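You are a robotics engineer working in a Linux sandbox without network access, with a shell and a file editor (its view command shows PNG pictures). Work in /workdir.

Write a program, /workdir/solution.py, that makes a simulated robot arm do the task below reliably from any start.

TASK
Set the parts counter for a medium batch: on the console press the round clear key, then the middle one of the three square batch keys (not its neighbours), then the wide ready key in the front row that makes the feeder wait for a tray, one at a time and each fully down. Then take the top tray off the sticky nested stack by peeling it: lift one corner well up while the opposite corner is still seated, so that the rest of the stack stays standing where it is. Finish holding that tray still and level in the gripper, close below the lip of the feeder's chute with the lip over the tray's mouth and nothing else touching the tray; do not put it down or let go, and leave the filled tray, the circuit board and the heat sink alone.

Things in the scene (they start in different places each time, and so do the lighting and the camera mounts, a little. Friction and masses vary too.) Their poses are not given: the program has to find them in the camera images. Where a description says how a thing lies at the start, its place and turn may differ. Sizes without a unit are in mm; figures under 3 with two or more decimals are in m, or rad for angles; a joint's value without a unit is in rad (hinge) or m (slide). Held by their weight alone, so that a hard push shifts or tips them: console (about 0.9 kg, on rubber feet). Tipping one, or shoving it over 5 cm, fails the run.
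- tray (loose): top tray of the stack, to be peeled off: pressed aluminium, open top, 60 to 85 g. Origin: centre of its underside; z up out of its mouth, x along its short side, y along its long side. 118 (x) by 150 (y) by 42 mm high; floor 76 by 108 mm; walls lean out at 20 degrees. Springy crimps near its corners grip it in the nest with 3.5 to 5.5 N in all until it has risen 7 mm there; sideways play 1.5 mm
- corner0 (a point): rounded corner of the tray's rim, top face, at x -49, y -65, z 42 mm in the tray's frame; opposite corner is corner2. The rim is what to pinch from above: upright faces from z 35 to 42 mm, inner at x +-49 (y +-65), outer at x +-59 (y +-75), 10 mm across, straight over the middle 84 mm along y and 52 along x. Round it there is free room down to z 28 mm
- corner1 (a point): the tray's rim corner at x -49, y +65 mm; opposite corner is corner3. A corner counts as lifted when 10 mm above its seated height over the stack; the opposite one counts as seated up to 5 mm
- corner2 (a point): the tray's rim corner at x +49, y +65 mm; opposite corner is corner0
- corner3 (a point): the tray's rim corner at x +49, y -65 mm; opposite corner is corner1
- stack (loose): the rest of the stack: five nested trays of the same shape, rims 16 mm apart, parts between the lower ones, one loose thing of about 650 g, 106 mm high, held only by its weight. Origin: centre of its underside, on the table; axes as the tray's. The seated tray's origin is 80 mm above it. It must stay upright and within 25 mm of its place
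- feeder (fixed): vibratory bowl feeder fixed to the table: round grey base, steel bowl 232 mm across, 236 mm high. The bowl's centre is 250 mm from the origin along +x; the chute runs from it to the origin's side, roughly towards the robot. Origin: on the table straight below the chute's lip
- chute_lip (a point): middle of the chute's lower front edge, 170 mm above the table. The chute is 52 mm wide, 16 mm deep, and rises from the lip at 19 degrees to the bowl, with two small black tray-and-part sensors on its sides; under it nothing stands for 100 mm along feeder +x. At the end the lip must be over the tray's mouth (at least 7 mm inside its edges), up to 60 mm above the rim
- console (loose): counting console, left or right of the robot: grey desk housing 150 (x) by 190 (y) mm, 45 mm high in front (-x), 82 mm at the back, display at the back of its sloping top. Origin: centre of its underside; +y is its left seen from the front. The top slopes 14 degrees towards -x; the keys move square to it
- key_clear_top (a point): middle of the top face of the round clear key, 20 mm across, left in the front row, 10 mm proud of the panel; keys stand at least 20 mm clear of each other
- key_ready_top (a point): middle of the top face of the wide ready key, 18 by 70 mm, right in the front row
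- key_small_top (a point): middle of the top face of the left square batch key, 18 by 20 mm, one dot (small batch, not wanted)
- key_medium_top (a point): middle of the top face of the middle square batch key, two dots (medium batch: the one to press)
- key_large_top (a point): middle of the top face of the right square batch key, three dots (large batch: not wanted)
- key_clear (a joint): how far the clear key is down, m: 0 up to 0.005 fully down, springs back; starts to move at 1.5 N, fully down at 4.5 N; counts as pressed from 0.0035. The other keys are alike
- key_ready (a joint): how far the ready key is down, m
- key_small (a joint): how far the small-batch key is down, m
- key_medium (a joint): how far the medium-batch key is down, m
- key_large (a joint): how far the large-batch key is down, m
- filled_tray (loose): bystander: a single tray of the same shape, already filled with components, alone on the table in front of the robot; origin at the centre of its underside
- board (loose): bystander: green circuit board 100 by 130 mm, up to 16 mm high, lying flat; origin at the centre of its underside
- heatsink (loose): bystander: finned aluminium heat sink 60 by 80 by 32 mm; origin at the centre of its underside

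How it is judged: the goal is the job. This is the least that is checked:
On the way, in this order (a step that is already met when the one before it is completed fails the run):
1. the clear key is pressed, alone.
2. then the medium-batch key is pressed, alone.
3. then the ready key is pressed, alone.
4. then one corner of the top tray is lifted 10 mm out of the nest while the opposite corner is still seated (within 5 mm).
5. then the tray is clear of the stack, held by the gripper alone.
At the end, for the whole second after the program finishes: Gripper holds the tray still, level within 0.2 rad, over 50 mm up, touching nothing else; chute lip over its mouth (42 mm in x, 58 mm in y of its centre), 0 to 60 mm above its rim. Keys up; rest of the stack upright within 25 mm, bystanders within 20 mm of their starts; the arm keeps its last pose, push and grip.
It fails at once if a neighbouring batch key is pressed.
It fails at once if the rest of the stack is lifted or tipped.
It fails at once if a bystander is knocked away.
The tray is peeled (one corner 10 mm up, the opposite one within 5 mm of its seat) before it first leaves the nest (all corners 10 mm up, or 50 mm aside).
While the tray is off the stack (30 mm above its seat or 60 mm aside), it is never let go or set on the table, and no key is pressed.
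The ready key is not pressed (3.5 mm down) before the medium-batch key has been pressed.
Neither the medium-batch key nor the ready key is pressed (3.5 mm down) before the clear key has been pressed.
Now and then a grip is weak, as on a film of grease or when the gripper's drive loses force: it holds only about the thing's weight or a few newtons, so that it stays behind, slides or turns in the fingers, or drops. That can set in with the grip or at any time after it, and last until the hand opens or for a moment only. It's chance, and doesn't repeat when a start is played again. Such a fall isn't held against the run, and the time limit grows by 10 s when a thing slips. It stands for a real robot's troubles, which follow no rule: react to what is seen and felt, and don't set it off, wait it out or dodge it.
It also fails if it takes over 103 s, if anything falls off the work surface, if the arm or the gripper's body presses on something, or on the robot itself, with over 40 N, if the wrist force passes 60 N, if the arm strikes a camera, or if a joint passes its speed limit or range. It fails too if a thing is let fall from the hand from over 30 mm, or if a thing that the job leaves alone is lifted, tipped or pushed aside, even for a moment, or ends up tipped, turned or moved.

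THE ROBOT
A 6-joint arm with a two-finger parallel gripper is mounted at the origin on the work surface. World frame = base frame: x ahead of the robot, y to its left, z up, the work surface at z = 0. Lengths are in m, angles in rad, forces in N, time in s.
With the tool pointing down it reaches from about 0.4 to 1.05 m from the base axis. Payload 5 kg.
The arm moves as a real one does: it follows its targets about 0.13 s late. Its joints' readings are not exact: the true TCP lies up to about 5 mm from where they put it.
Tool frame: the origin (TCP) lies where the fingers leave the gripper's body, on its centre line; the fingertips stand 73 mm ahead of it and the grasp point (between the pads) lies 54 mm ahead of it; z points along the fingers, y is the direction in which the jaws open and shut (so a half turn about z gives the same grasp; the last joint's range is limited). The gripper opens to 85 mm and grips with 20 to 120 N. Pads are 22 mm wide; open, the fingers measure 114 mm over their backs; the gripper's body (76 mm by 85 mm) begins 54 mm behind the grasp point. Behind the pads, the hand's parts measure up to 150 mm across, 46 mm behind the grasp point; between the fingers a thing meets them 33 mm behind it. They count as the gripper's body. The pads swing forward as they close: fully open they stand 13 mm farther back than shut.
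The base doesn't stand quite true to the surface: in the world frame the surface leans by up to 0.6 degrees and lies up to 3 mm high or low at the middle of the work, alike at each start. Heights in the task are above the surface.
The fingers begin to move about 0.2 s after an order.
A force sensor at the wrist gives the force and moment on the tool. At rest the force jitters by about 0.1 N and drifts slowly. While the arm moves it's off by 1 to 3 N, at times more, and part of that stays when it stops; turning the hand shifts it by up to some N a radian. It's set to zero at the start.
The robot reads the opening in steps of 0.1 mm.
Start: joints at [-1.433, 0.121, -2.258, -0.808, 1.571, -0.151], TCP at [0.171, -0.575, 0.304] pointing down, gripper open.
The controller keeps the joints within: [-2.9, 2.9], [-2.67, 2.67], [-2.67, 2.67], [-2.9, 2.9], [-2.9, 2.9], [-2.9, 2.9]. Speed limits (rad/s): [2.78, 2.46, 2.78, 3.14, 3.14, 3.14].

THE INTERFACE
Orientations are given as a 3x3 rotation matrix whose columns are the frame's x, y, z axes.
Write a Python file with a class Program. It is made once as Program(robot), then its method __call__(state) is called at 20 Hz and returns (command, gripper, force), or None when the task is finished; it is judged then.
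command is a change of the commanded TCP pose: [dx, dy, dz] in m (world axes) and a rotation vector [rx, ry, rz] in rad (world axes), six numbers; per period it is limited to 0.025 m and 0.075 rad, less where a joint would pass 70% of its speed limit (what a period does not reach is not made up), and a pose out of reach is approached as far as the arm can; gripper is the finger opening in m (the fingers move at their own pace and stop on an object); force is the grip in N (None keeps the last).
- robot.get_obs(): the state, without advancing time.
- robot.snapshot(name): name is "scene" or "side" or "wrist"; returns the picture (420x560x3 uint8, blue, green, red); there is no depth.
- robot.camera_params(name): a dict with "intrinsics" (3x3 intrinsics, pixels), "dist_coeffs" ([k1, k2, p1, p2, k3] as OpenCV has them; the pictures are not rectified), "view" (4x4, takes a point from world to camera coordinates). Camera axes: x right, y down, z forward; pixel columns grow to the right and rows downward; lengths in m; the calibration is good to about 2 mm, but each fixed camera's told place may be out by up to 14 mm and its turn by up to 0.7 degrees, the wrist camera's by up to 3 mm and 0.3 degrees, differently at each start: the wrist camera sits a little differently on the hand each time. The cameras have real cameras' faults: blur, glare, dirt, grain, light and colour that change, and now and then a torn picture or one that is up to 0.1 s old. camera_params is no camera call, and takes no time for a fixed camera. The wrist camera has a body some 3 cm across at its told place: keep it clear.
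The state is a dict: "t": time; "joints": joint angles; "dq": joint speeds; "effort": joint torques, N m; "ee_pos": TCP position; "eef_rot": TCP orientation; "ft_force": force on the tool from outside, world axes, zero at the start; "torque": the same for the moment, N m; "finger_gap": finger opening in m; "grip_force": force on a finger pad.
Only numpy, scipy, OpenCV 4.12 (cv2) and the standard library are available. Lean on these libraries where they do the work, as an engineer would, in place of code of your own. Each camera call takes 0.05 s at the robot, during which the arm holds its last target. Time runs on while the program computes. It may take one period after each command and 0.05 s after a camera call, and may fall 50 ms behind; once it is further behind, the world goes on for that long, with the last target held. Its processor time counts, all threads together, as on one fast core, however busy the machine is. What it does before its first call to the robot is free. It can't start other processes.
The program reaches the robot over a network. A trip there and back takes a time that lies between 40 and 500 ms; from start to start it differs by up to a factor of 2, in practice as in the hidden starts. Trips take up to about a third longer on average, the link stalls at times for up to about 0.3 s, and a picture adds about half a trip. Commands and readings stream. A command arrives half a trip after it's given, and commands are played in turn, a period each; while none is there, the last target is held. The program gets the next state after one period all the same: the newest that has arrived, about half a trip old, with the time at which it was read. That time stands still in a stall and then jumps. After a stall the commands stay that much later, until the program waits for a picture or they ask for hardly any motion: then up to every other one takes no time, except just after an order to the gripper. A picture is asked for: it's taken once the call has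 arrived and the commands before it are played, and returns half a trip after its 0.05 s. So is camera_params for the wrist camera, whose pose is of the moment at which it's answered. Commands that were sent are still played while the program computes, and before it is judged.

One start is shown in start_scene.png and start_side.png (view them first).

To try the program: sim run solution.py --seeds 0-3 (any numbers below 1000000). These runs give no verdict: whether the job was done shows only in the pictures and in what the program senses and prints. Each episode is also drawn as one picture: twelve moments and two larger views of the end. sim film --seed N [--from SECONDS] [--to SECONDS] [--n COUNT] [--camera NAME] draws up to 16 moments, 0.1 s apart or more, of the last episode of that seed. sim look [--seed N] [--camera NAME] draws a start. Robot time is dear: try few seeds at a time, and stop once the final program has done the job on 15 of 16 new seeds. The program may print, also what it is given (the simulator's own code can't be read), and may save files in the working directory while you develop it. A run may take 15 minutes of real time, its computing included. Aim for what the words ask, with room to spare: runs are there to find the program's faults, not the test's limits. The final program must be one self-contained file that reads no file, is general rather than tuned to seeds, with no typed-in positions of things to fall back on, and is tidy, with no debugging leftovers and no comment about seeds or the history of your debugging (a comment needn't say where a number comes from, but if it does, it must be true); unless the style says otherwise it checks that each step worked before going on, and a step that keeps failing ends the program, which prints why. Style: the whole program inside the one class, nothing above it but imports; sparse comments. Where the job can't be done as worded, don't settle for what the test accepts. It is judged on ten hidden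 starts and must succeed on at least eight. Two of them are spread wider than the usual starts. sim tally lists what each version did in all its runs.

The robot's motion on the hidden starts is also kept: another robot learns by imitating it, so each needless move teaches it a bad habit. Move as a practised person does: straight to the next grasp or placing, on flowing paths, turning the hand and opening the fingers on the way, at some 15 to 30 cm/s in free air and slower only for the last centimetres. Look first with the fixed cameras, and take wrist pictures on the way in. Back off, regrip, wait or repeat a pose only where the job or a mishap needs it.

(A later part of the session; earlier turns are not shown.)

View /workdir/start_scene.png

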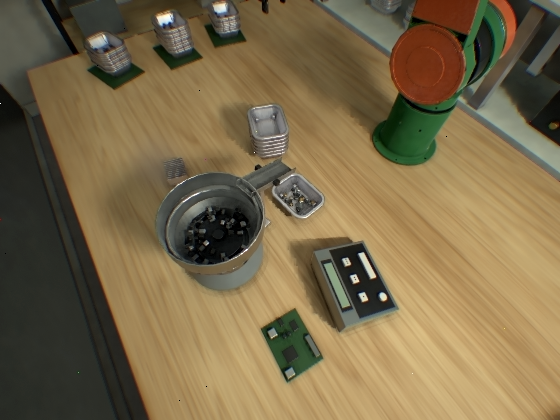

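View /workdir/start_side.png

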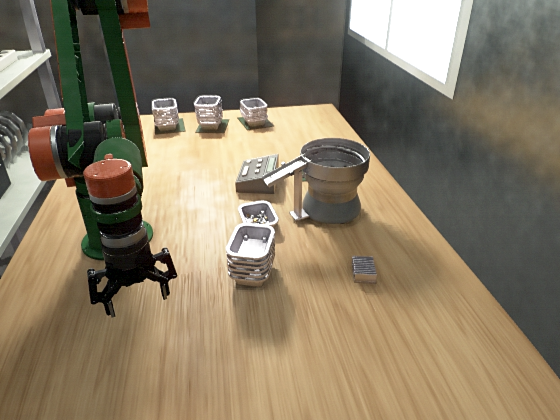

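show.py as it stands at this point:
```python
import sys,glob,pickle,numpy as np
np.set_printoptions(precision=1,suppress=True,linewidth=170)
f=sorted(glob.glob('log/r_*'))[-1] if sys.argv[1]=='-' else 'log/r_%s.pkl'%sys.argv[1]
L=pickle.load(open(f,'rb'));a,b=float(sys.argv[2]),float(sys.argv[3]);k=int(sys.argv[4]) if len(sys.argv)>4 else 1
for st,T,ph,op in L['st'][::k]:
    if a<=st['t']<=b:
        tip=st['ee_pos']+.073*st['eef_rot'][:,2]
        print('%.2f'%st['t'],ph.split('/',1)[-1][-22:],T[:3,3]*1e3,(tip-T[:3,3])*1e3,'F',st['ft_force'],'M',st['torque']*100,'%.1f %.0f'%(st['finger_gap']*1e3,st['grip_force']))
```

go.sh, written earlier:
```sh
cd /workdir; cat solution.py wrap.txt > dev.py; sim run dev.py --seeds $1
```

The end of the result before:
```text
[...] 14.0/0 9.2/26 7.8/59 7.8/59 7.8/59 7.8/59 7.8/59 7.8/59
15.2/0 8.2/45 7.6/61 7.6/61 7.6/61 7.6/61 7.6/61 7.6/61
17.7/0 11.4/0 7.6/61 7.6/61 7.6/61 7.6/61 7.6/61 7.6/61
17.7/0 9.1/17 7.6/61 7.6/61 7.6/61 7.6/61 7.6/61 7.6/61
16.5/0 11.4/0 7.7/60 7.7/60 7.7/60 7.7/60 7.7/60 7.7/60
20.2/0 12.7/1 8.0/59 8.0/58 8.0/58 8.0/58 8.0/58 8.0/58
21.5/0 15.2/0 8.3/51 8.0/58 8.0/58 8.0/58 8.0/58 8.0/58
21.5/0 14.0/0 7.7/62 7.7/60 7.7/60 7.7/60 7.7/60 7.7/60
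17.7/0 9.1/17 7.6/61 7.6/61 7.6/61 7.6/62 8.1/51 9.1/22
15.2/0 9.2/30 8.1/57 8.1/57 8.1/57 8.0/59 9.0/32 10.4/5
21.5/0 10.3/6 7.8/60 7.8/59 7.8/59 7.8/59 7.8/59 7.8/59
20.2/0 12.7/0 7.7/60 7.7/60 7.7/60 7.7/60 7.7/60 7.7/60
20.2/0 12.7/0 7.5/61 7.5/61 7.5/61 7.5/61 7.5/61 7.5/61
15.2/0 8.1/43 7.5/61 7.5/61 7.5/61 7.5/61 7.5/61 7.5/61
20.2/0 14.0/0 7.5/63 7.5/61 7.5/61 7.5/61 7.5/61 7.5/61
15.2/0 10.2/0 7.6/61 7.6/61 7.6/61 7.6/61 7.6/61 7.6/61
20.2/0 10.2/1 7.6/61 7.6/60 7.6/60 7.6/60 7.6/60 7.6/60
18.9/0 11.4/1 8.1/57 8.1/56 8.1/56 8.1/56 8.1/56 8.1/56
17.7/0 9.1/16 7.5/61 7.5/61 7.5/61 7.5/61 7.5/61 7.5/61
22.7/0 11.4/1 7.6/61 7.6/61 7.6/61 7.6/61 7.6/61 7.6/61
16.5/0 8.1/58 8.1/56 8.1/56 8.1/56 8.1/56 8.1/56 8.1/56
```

```bash
cd /workdir; OMP_NUM_THREADS=1 python3 plan.py 200 | cut -c1-170; sim run solution.py --seeds 200-215 | grep -v drawn | sed 's/(forces smoothed.*limit)//; s/The //; s/key is down//' | paste -sd' ' | sed 's/seed /\nseed /g; s/  */ /g'; md5sum solution.py
```

```text
80 {'T': 18.1, 'cpu': 0.71, 'span': 205.82, 'tw': 2.78, 'hand': 7.34, 'hs': 100.0, 'tf': 6.6, 'ts': 20.72, 'zmax': 165.37, 'short': 0.0, 'lean': 0.0, 'rot': 0.05} fetch_t
['T', 'cpu', 'span', 'tw', 'hand', 'hs', 'tf', 'ts', 'zmax', 'short', 'lean', 'rot']
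[[ 16.15    0.278 199.923   0.491   5.587  26.101   6.596   8.64  153.705   0.      0.      0.012]
 [ 16.65    0.306 201.556   0.799  13.419  63.516  10.629  10.594 153.792   0.      0.      0.014]
 [ 18.      0.476 206.023   1.644  16.126 100.     16.69   18.207 162.575   0.      0.      0.03 ]
 [ 20.302   0.805 222.511   2.517  19.232 100.     22.299  20.921 169.793   1.      0.2     0.055]
 [ 20.95    1.215 253.403   2.778  22.164 100.     23.485  22.44  179.181   1.      0.397   0.056]] [ 18.326   0.511 208.227   1.664  16.213  95.77   17.048  17.423 161.6

seed 200: ran (31.81 s, 2.19 s of it while the program computed) peaks : {'wrist_N': 26.88, 'joint_speed': 0.3} printed: clear : 5.5 mm, 14.6 N. medium : 6.0 mm, 13.5 N. ready : 6.2 mm, 14.7 N. tray is not in the hand; going for it again. Peeling: one corner 30 mm up, the opposite one -14 mm. Done: lip at (13, 1) mm, 23 mm over the rim; tilt 0.01 rad. 
seed 201: ran (22.72 s, 0.88 s of it while the program computed) peaks : {'wrist_N': 25.31, 'joint_speed': 0.3} printed: clear : 3.1 mm, 7.1 N. medium : 3.8 mm, 9.2 N. ready : 4.2 mm, 13.8 N. Peeling: one corner 21 mm up, the opposite one -2 mm. Done: lip at (13, 0) mm, 16 mm over the rim; tilt 0.04 rad. 
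seed 202: ran (27.47 s, 1.9 s of it while the program computed) peaks : {'wrist_N': 29.05, 'joint_speed': 0.41} printed: clear : 4.4 mm, 11.4 N. medium : 4.6 mm, 12.3 N. ready : 5.1 mm, 18.1 N. Peeling: one corner 21 mm up, the opposite one 0 mm. Done: lip at (-2, 23) mm, 15 mm over the rim; tilt 0.01 rad. 
seed 203: ran (24.27 s, 0.84 s of it while the program computed) peaks : {'wrist_N': 28.96, 'joint_speed': 0.34} printed: clear : 5.2 mm, 15.4 N. medium : 5.7 mm, 14.0 N. ready : 6.1 mm, 17.1 N. Peeling: one corner 20 mm up, the opposite one -2 mm. Done: lip at (0, 13) mm, 24 mm over the rim; tilt 0.02 rad. 
seed 204: ran (23.01 s, 0.84 s of it while the program computed) peaks : {'wrist_N': 25.8, 'joint_speed': 0.32} printed: clear : 4.2 mm, 9.9 N. medium : 4.8 mm, 12.3 N. ready : 4.9 mm, 10.9 N. Peeling: one corner 24 mm up, the opposite one -7 mm. Done: lip at (-1, 14) mm, 24 mm over the rim; tilt 0.02 rad. 
seed 205: ran (24.64 s, 0.98 s of it while the program computed) peaks : {'wrist_N': 32.71, 'joint_speed': 0.33} printed: clear : 6.4 mm, 11.9 N. medium : 7.2 mm, 11.6 N. ready : 7.4 mm, 13.8 N. Peeling: one corner 21 mm up, the opposite one -0 mm. Done: lip at (19, 22) mm, 25 mm over the rim; tilt 0.02 rad. 
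seed 206: ran (24.98 s, 0.67 s of it while the program computed) peaks : {'wrist_N': 26.26, 'joint_speed': 0.3} printed: clear : 4.9 mm, 17.4 N. medium : 5.1 mm, 17.4 N. ready : 5.3 mm, 17.2 N. Peeling: one corner 21 mm up, the opposite one 2 mm. Done: lip at (23, 1) mm, 24 mm over the rim; tilt 0.02 rad. 
seed 207: ran (29.87 s, 0.9 s of it while the program computed) peaks : {'wrist_N': 28.52, 'joint_speed': 0.3} printed: clear : 5.6 mm, 11.3 N. medium : 6.0 mm, 11.8 N. ready : 6.1 mm, 16.4 N. tray is not in the hand; going for it again. Peeling: one corner 22 mm up, the opposite one -0 mm. Done: lip at (22, 1) mm, 26 mm over the rim; tilt 0.03 rad. 
seed 208: ran (25.23 s, 0.79 s of it while the program computed) peaks : {'wrist_N': 23.18, 'joint_speed': 0.38} printed: clear : 3.8 mm, 9.6 N. medium : 4.3 mm, 15.2 N. ready : 4.6 mm, 12.4 N. Peeling: one corner 21 mm up, the opposite one 0 mm. Done: lip at (20, 5) mm, 23 mm over the rim; tilt 0.03 rad. 
seed 209: ran (24.98 s, 0.68 s of it while the program computed) peaks : {'wrist_N': 18.19, 'joint_speed': 0.34} printed: clear : 4.1 mm, 8.2 N. medium : 4.4 mm, 11.6 N. ready : 4.6 mm, 12.5 N. Peeling: one corner 21 mm up, the opposite one 1 mm. Done: lip at (13, 0) mm, 17 mm over the rim; tilt 0.04 rad. 
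seed 210: ran (26.17 s, 0.67 s of it while the program computed) peaks : {'wrist_N': 24.51, 'joint_speed': 0.3} printed: clear : 5.1 mm, 15.8 N. medium : 5.4 mm, 15.4 N. ready : 5.5 mm, 17.0 N. Peeling: one corner 22 mm up, the opposite one 2 mm. Done: lip at (14, 2) mm, 15 mm over the rim; tilt 0.02 rad. 
seed 211: ran (23.54 s, 1.32 s of it while the program computed) peaks : {'wrist_N': 19.26, 'joint_speed': 0.34} printed: clear : 3.8 mm, 12.7 N. medium : 3.9 mm, 8.8 N. ready : 4.3 mm, 10.6 N. Peeling: one corner 21 mm up, the opposite one 0 mm. Done: lip at (22, -20) mm, 16 mm over the rim; tilt 0.04 rad. 
seed 212: ran (26.01 s, 0.76 s of it while the program computed) peaks : {'wrist_N': 27.21, 'joint_speed': 0.33} printed: clear : 4.3 mm, 11.4 N. medium : 4.6 mm, 15.1 N. ready : 4.8 mm, 18.1 N. Peeling: one corner 21 mm up, the opposite one -1 mm. Done: lip at (22, 0) mm, 26 mm over the rim; tilt 0.02 rad. 
seed 213: ran (23.42 s, 1.02 s of it while the program computed) peaks : {'wrist_N': 25.68, 'joint_speed': 0.34} printed: clear : 4.5 mm, 10.2 N. medium : 5.1 mm, 11.0 N. ready : 5.5 mm, 17.6 N. Peeling: one corner 19 mm up, the opposite one -0 mm. Done: lip at (14, 0) mm, 15 mm over the rim; tilt 0.02 rad. 
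seed 214: ran (26.16 s, 0.86 s of it while the program computed) peaks : {'wrist_N': 26.5, 'joint_speed': 0.3} printed: clear : 4.8 mm, 12.1 N. medium : 5.1 mm, 14.4 N. ready : 5.1 mm, 14.0 N. Peeling: one corner 21 mm up, the opposite one -1 mm. Done: lip at (22, 0) mm, 26 mm over the rim; tilt 0.04 rad. 
seed 215: ran (25.46 s, 0.86 s of it while the program computed) peaks : {'wrist_N': 26.94, 'joint_speed': 0.3} printed: clear : 3.8 mm, 11.9 N. medium : 4.3 mm, 13.3 N. ready : 4.8 mm, 15.3 N. Peeling: one corner 23 mm up, the opposite one 1 mm. Done: lip at (-23, 20) mm, 22 mm over the rim; tilt 0.03 rad. 16 run
8845f4ae5689a6b6256f117fb8d244f8  solution.py
```

```bash
cd /workdir; python3 -c "
import cv2,numpy as np,glob
ims=[]
for s in range(200,216):
    a=cv2.imread(sorted(glob.glob('pics/film_*_%d.png'%s))[-1]);r=lambda x:cv2.resize(x,(320,240),interpolation=cv2.INTER_AREA)
    b=np.hstack([r(a[:225,:300]),r(a[450:675,900:]),r(a[675:,:600])]);cv2.putText(b,str(s),(5,230),0,.7,(0,255,255),2);ims.append(b)
cv2.imwrite('a.png',np.vstack([np.hstack(ims[i:i+2]) for i in range(0,16,2)]))"; bash go.sh 201 | grep -E "key|Peel|Done"; f=$(ls log | tail -1 | sed 's/r_//;s/.pkl//'); python3 show.py $f 5.2 6.9 | cut -c1-105
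```

View /workdir/a.png

```text
    The clear key is down: 3.2 mm, 7.3 N.
    The medium key is down: 3.9 mm, 9.3 N.
    The ready key is down: 4.4 mm, 14.8 N.
    Peeling: one corner 21 mm up, the opposite one -2 mm.
    Done: lip at (13, 1) mm, 17 mm over the rim; tilt 0.04 rad.
5.22 follow/follow [ 461.  -236.8   53.4] [-5.8  0.3  9.8] F [ 0.9  0.6 -0. ] M [-5.6 12.7 -0.5] 0.0 0
5.27 follow/follow [ 461.2 -236.8   52.3] [-5.2  0.4  7.1] F [ 0.2  0.6 -0.1] M [-5.2 10.9  0. ] 0.0 0
5.29 follow/follow [ 461.5 -236.8   51.4] [-5.   0.4  6.5] F [-0.3  0.7  0.1] M [-6.  12.4  0.2] 0.0 0
5.37 follow/follow [ 461.6 -236.8   50.8] [-3.7  0.2  4.3] F [-2.4  1.5  1.7] M [12.2 61.6  6.2] -0.0 1
5.42 follow/follow [ 461.7 -236.8   50.4] [-2.8 -0.1  3.9] F [-3.6  1.7  2.5] M [16.2 73.5  5.8] -0.0 2
5.47 follow/follow [ 461.7 -236.8   50.3] [-1.8 -0.4  3.8] F [-3.   1.9  2.7] M [16.7 78.   6.4] -0.0 2
5.52 bottom_out [ 461.7 -236.8   50.3] [-0.9 -0.8  3.7] F [-3.8  2.   2.9] M [18.3 78.8  6. ] -0.0 2
5.56 bottom_out [ 461.7 -236.8   50.3] [-0.4 -0.9  3.5] F [-3.6  1.3  3.2] M [15.3 75.8  5.9] -0.0 2
5.62 bottom_out [ 461.7 -236.8   50.3] [ 0.2 -1.1  3.1] F [-3.9  0.9  3.7] M [14.1 82.7  7.3] -0.0 2
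5.67 bottom_out [ 461.7 -236.8   50.3] [ 0.4 -1.   2.5] F [-3.4  0.7  4. ] M [ 3.2 80.5  4.6] -0.0 2
5.69 bottom_out [ 461.7 -236.8   50.3] [ 0.4 -1.   2.2] F [-4.   0.5  7. ] M [-2.9 78.6  2.1] -0.0 4
5.69 follow/follow [ 461.7 -236.8   50.5] [ 0.4 -1.   2.1] F [-4.   0.5  7. ] M [-2.9 78.6  2.1] -0.0 4
5.69 follow/follow [ 461.6 -236.8   50.9] [ 0.5 -1.   1.6] F [-4.   0.5  7. ] M [-2.9 78.6  2.1] -0.0 4
5.69 follow/follow [ 461.4 -236.8   51.8] [ 0.8 -1.   0.7] F [-4.   0.5  7. ] M [-2.9 78.6  2.1] -0.0 4
5.69 follow/follow [ 460.9 -236.8   53.5] [ 1.2 -1.  -1. ] F [-4.   0.5  7. ] M [-2.9 78.6  2.1] -0.0 4
5.97 follow/follow [ 460.4 -236.8   55.9] [ 1.9 -1.  -3.7] F [-8.5  2.8 15.7] M [ 50.  128.   14.9] -0.0 
6.00 follow/follow [ 459.7 -236.9   58.8] [ 2.6 -0.9 -6.6] F [-8.5  2.7 15.6] M [ 50.1 128.   16. ] -0.0 
6.07 follow/follow [ 459.1 -237.2   62.4] [  3.2  -0.6 -10.2] F [-8.6  2.6 15.7] M [ 50.3 127.3  15.7] -0
6.12 follow/follow [ 458.8 -238.1   66.7] [  3.5   0.2 -14.5] F [-8.7  2.7 15.9] M [ 50.7 128.9  17.4] -0
6.17 follow/follow [ 459.7 -240.2   71.3] [  2.6   2.4 -19.1] F [-8.6  2.9 14.9] M [ 53.5 134.9  15.7] -0
6.21 follow/follow [ 462.3 -244.    75. ] [ -0.    6.1 -22.7] F [-8.8  3.5 11. ] M [ 60.5 154.2  18.3] -0
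6.27 follow/follow [ 466.2 -248.7   77.8] [ -3.8  10.8 -25.2] F [-5.6  2.1  4.6] M [ 28.4 106.8   9.6] -0
6.32 follow/follow [ 470.7 -254.1   80.1] [ -8.5  16.3 -26.8] F [-3.6 -0.7  2.6] M [-20.8  80.2  -0.3] -0
6.36 follow/follow [ 475.9 -259.9   82.1] [-14.   22.2 -27.7] F [-2.2 -2.4  2.7] M [-45.7  50.6  -5.9] -0
6.42 follow/follow [ 481.3 -266.    83.7] [-20.3  28.5 -26.9] F [ 1.3 -1.7  2.1] M [-41.   -1.7  -7. ] -0
6.46 follow/follow [ 486.8 -272.1   84.9] [-26.6  34.7 -25.7] F [ 0.8  0.9 -0.2] M [-4.6 11.1  1.9] 0.0 0
6.50 follow/follow [ 492.1 -277.8   85.6] [-32.8  40.4 -23.6] F [ 0.   1.2 -0.1] M [-4.1 13.   1.1] 0.0 0
6.56 follow/follow [ 497.1 -283.    85.8] [-38.   44.4 -18.9] F [-0.1  0.7 -0.2] M [-1.9 16.1  2.1] 0.0 0
6.62 follow/follow [ 501.4 -287.3   85.2] [-41.   46.1 -12.9] F [0.2 1.4 0.3] M [-2.3 14.5  1. ] 0.0 0
6.67 follow/follow [ 504.8 -290.5   83.4] [-41.9  45.5  -6.7] F [0.3 1.3 0.3] M [-0.4 17.5  0.6] 0.0 0
6.70 follow/follow [ 507.3 -292.3   80.7] [-41.7  44.1  -1.2] F [-0.1  1.3  0.5] M [-1.5 15.6  0.7] 0.0 0
6.77 follow/follow [ 508.8 -293.1   77.7] [-36.6  37.2   6.3] F [-0.4  0.9 -0.8] M [-4.3 13.8  0.8] 0.0 0
6.82 follow/follow [ 509.8 -293.4   75.1] [-31.9  31.2  11.5] F [ 0.6 -0.7  0.4] M [-5.8 12.1 -0.4] 0.0 0
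6.87 follow/follow [ 510.5 -293.5   72.6] [-26.9  25.   15.6] F [0.7 0.4 0.3] M [-3.7 10.7  0.6] 0.0 0
```

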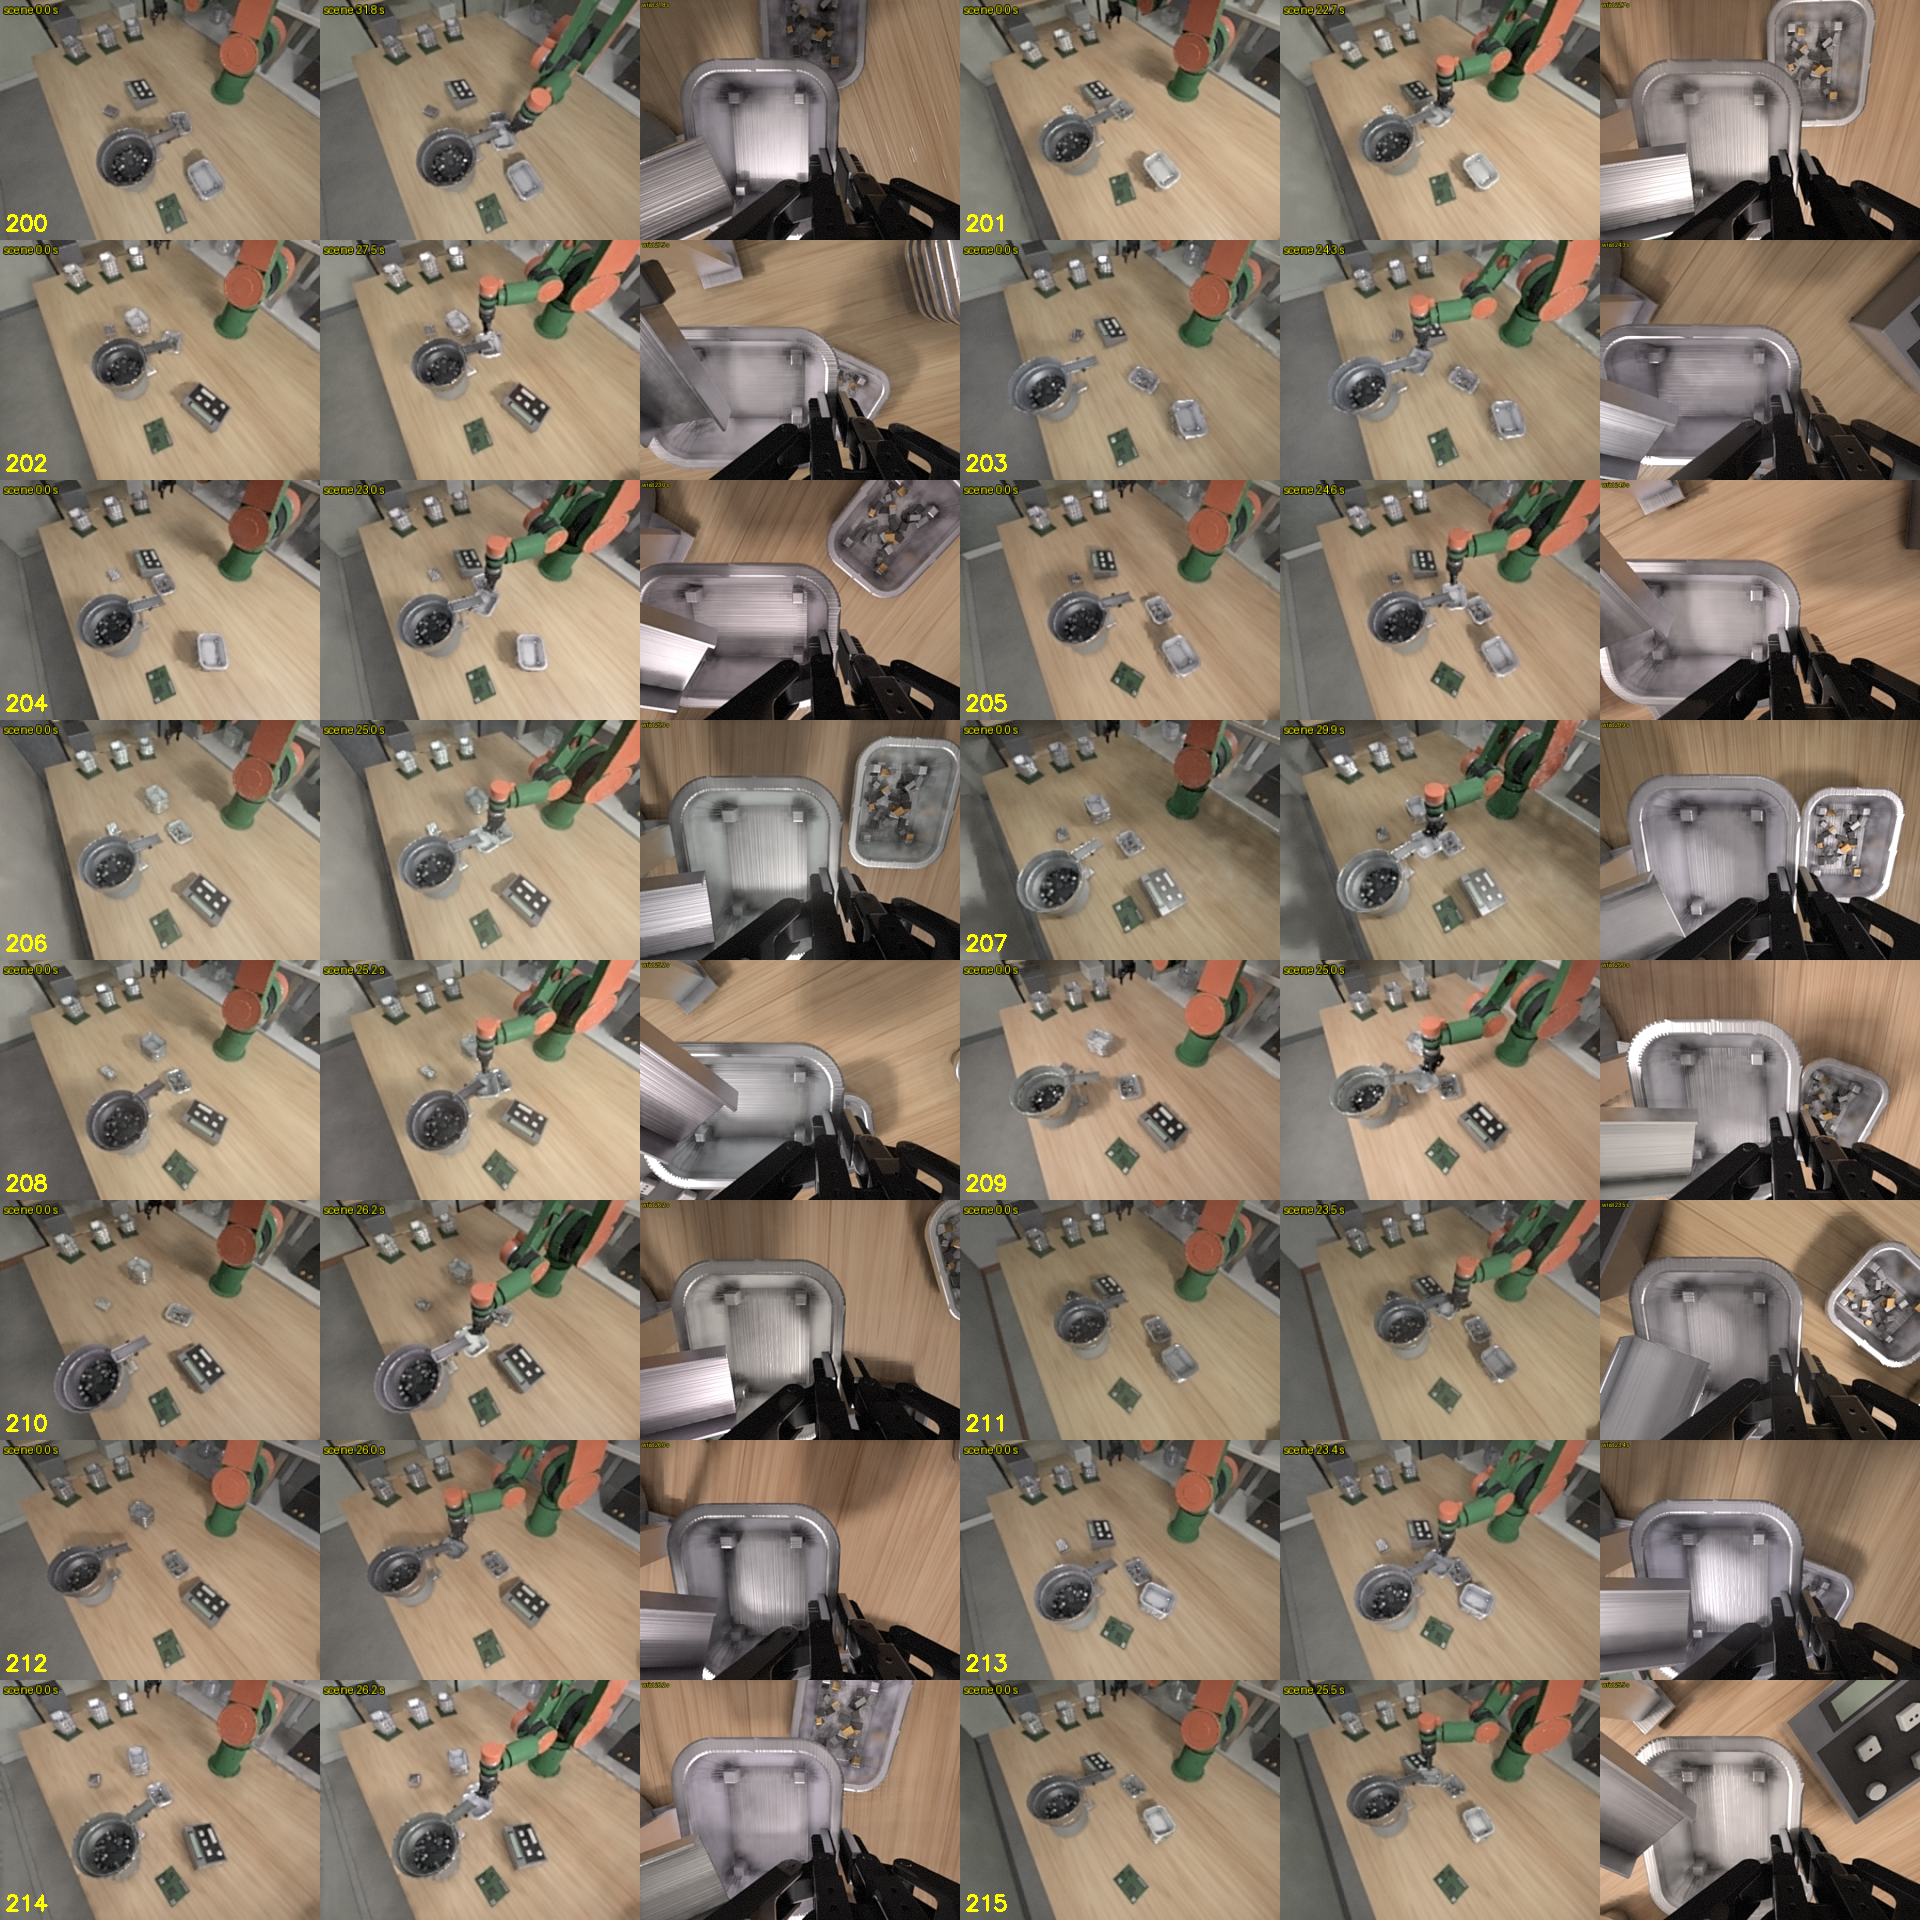

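```bash
cd /workdir && md5sum solution.py && sim tally | tail -30
```

```text
8845f4ae5689a6b6256f117fb8d244f8  solution.py
versions 1-2: 18 runs
version 3, dev.py: 1 runs, on seeds 7; peak wrist force 3 N, highest fall 0 mm, largest shift of a thing to be left alone 0 mm
version 4, dev.py: 1 runs, on seeds 7; peak wrist force 4 N, highest fall 0 mm, largest shift of a thing to be left alone 0 mm
version 5, dev.py: 1 runs, on seeds 7; peak wrist force 21 N, highest fall 0 mm, largest shift of a thing to be left alone 0 mm
version 6, dev.py: 6 runs, on seeds 0-5; peak wrist force 24 N, highest fall 0 mm, largest shift of a thing to be left alone 2 mm
version 7, dev.py: 8 runs, on seeds 8-15; peak wrist force 62 N, highest fall 1 mm, largest shift of a thing to be left alone 2 mm
version 8, dev.py: 8 runs, on seeds 12,16-22; peak wrist force 27 N, highest fall 0 mm, largest shift of a thing to be left alone 2 mm
version 9, devi.py: 4 runs, on seeds 23-26; peak wrist force 37 N, highest fall 108 mm, largest shift of a thing to be left alone 8 mm
version 10, devi.py: 3 runs, on seeds 27-29; peak wrist force 25 N, highest fall 2 mm, largest shift of a thing to be left alone 1 mm
version 11, devi.py: 3 runs, on seeds 30-32; peak wrist force 24 N, highest fall 91 mm, largest shift of a thing to be left alone 1 mm
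version 12, solution.py: 8 runs, on seeds 100-107; peak wrist force 29 N, highest fall 0 mm, largest shift of a thing to be left alone 2 mm
version 13, dev.py: 2 runs, on seeds 103,201; peak wrist force 28 N, highest fall 0 mm, largest shift of a thing to be left alone 1 mm
version 14, solution.py as it stands: 16 runs, on seeds 200-215; peak wrist force 33 N, highest fall 0 mm, largest shift of a thing to be left alone 1 mm
```

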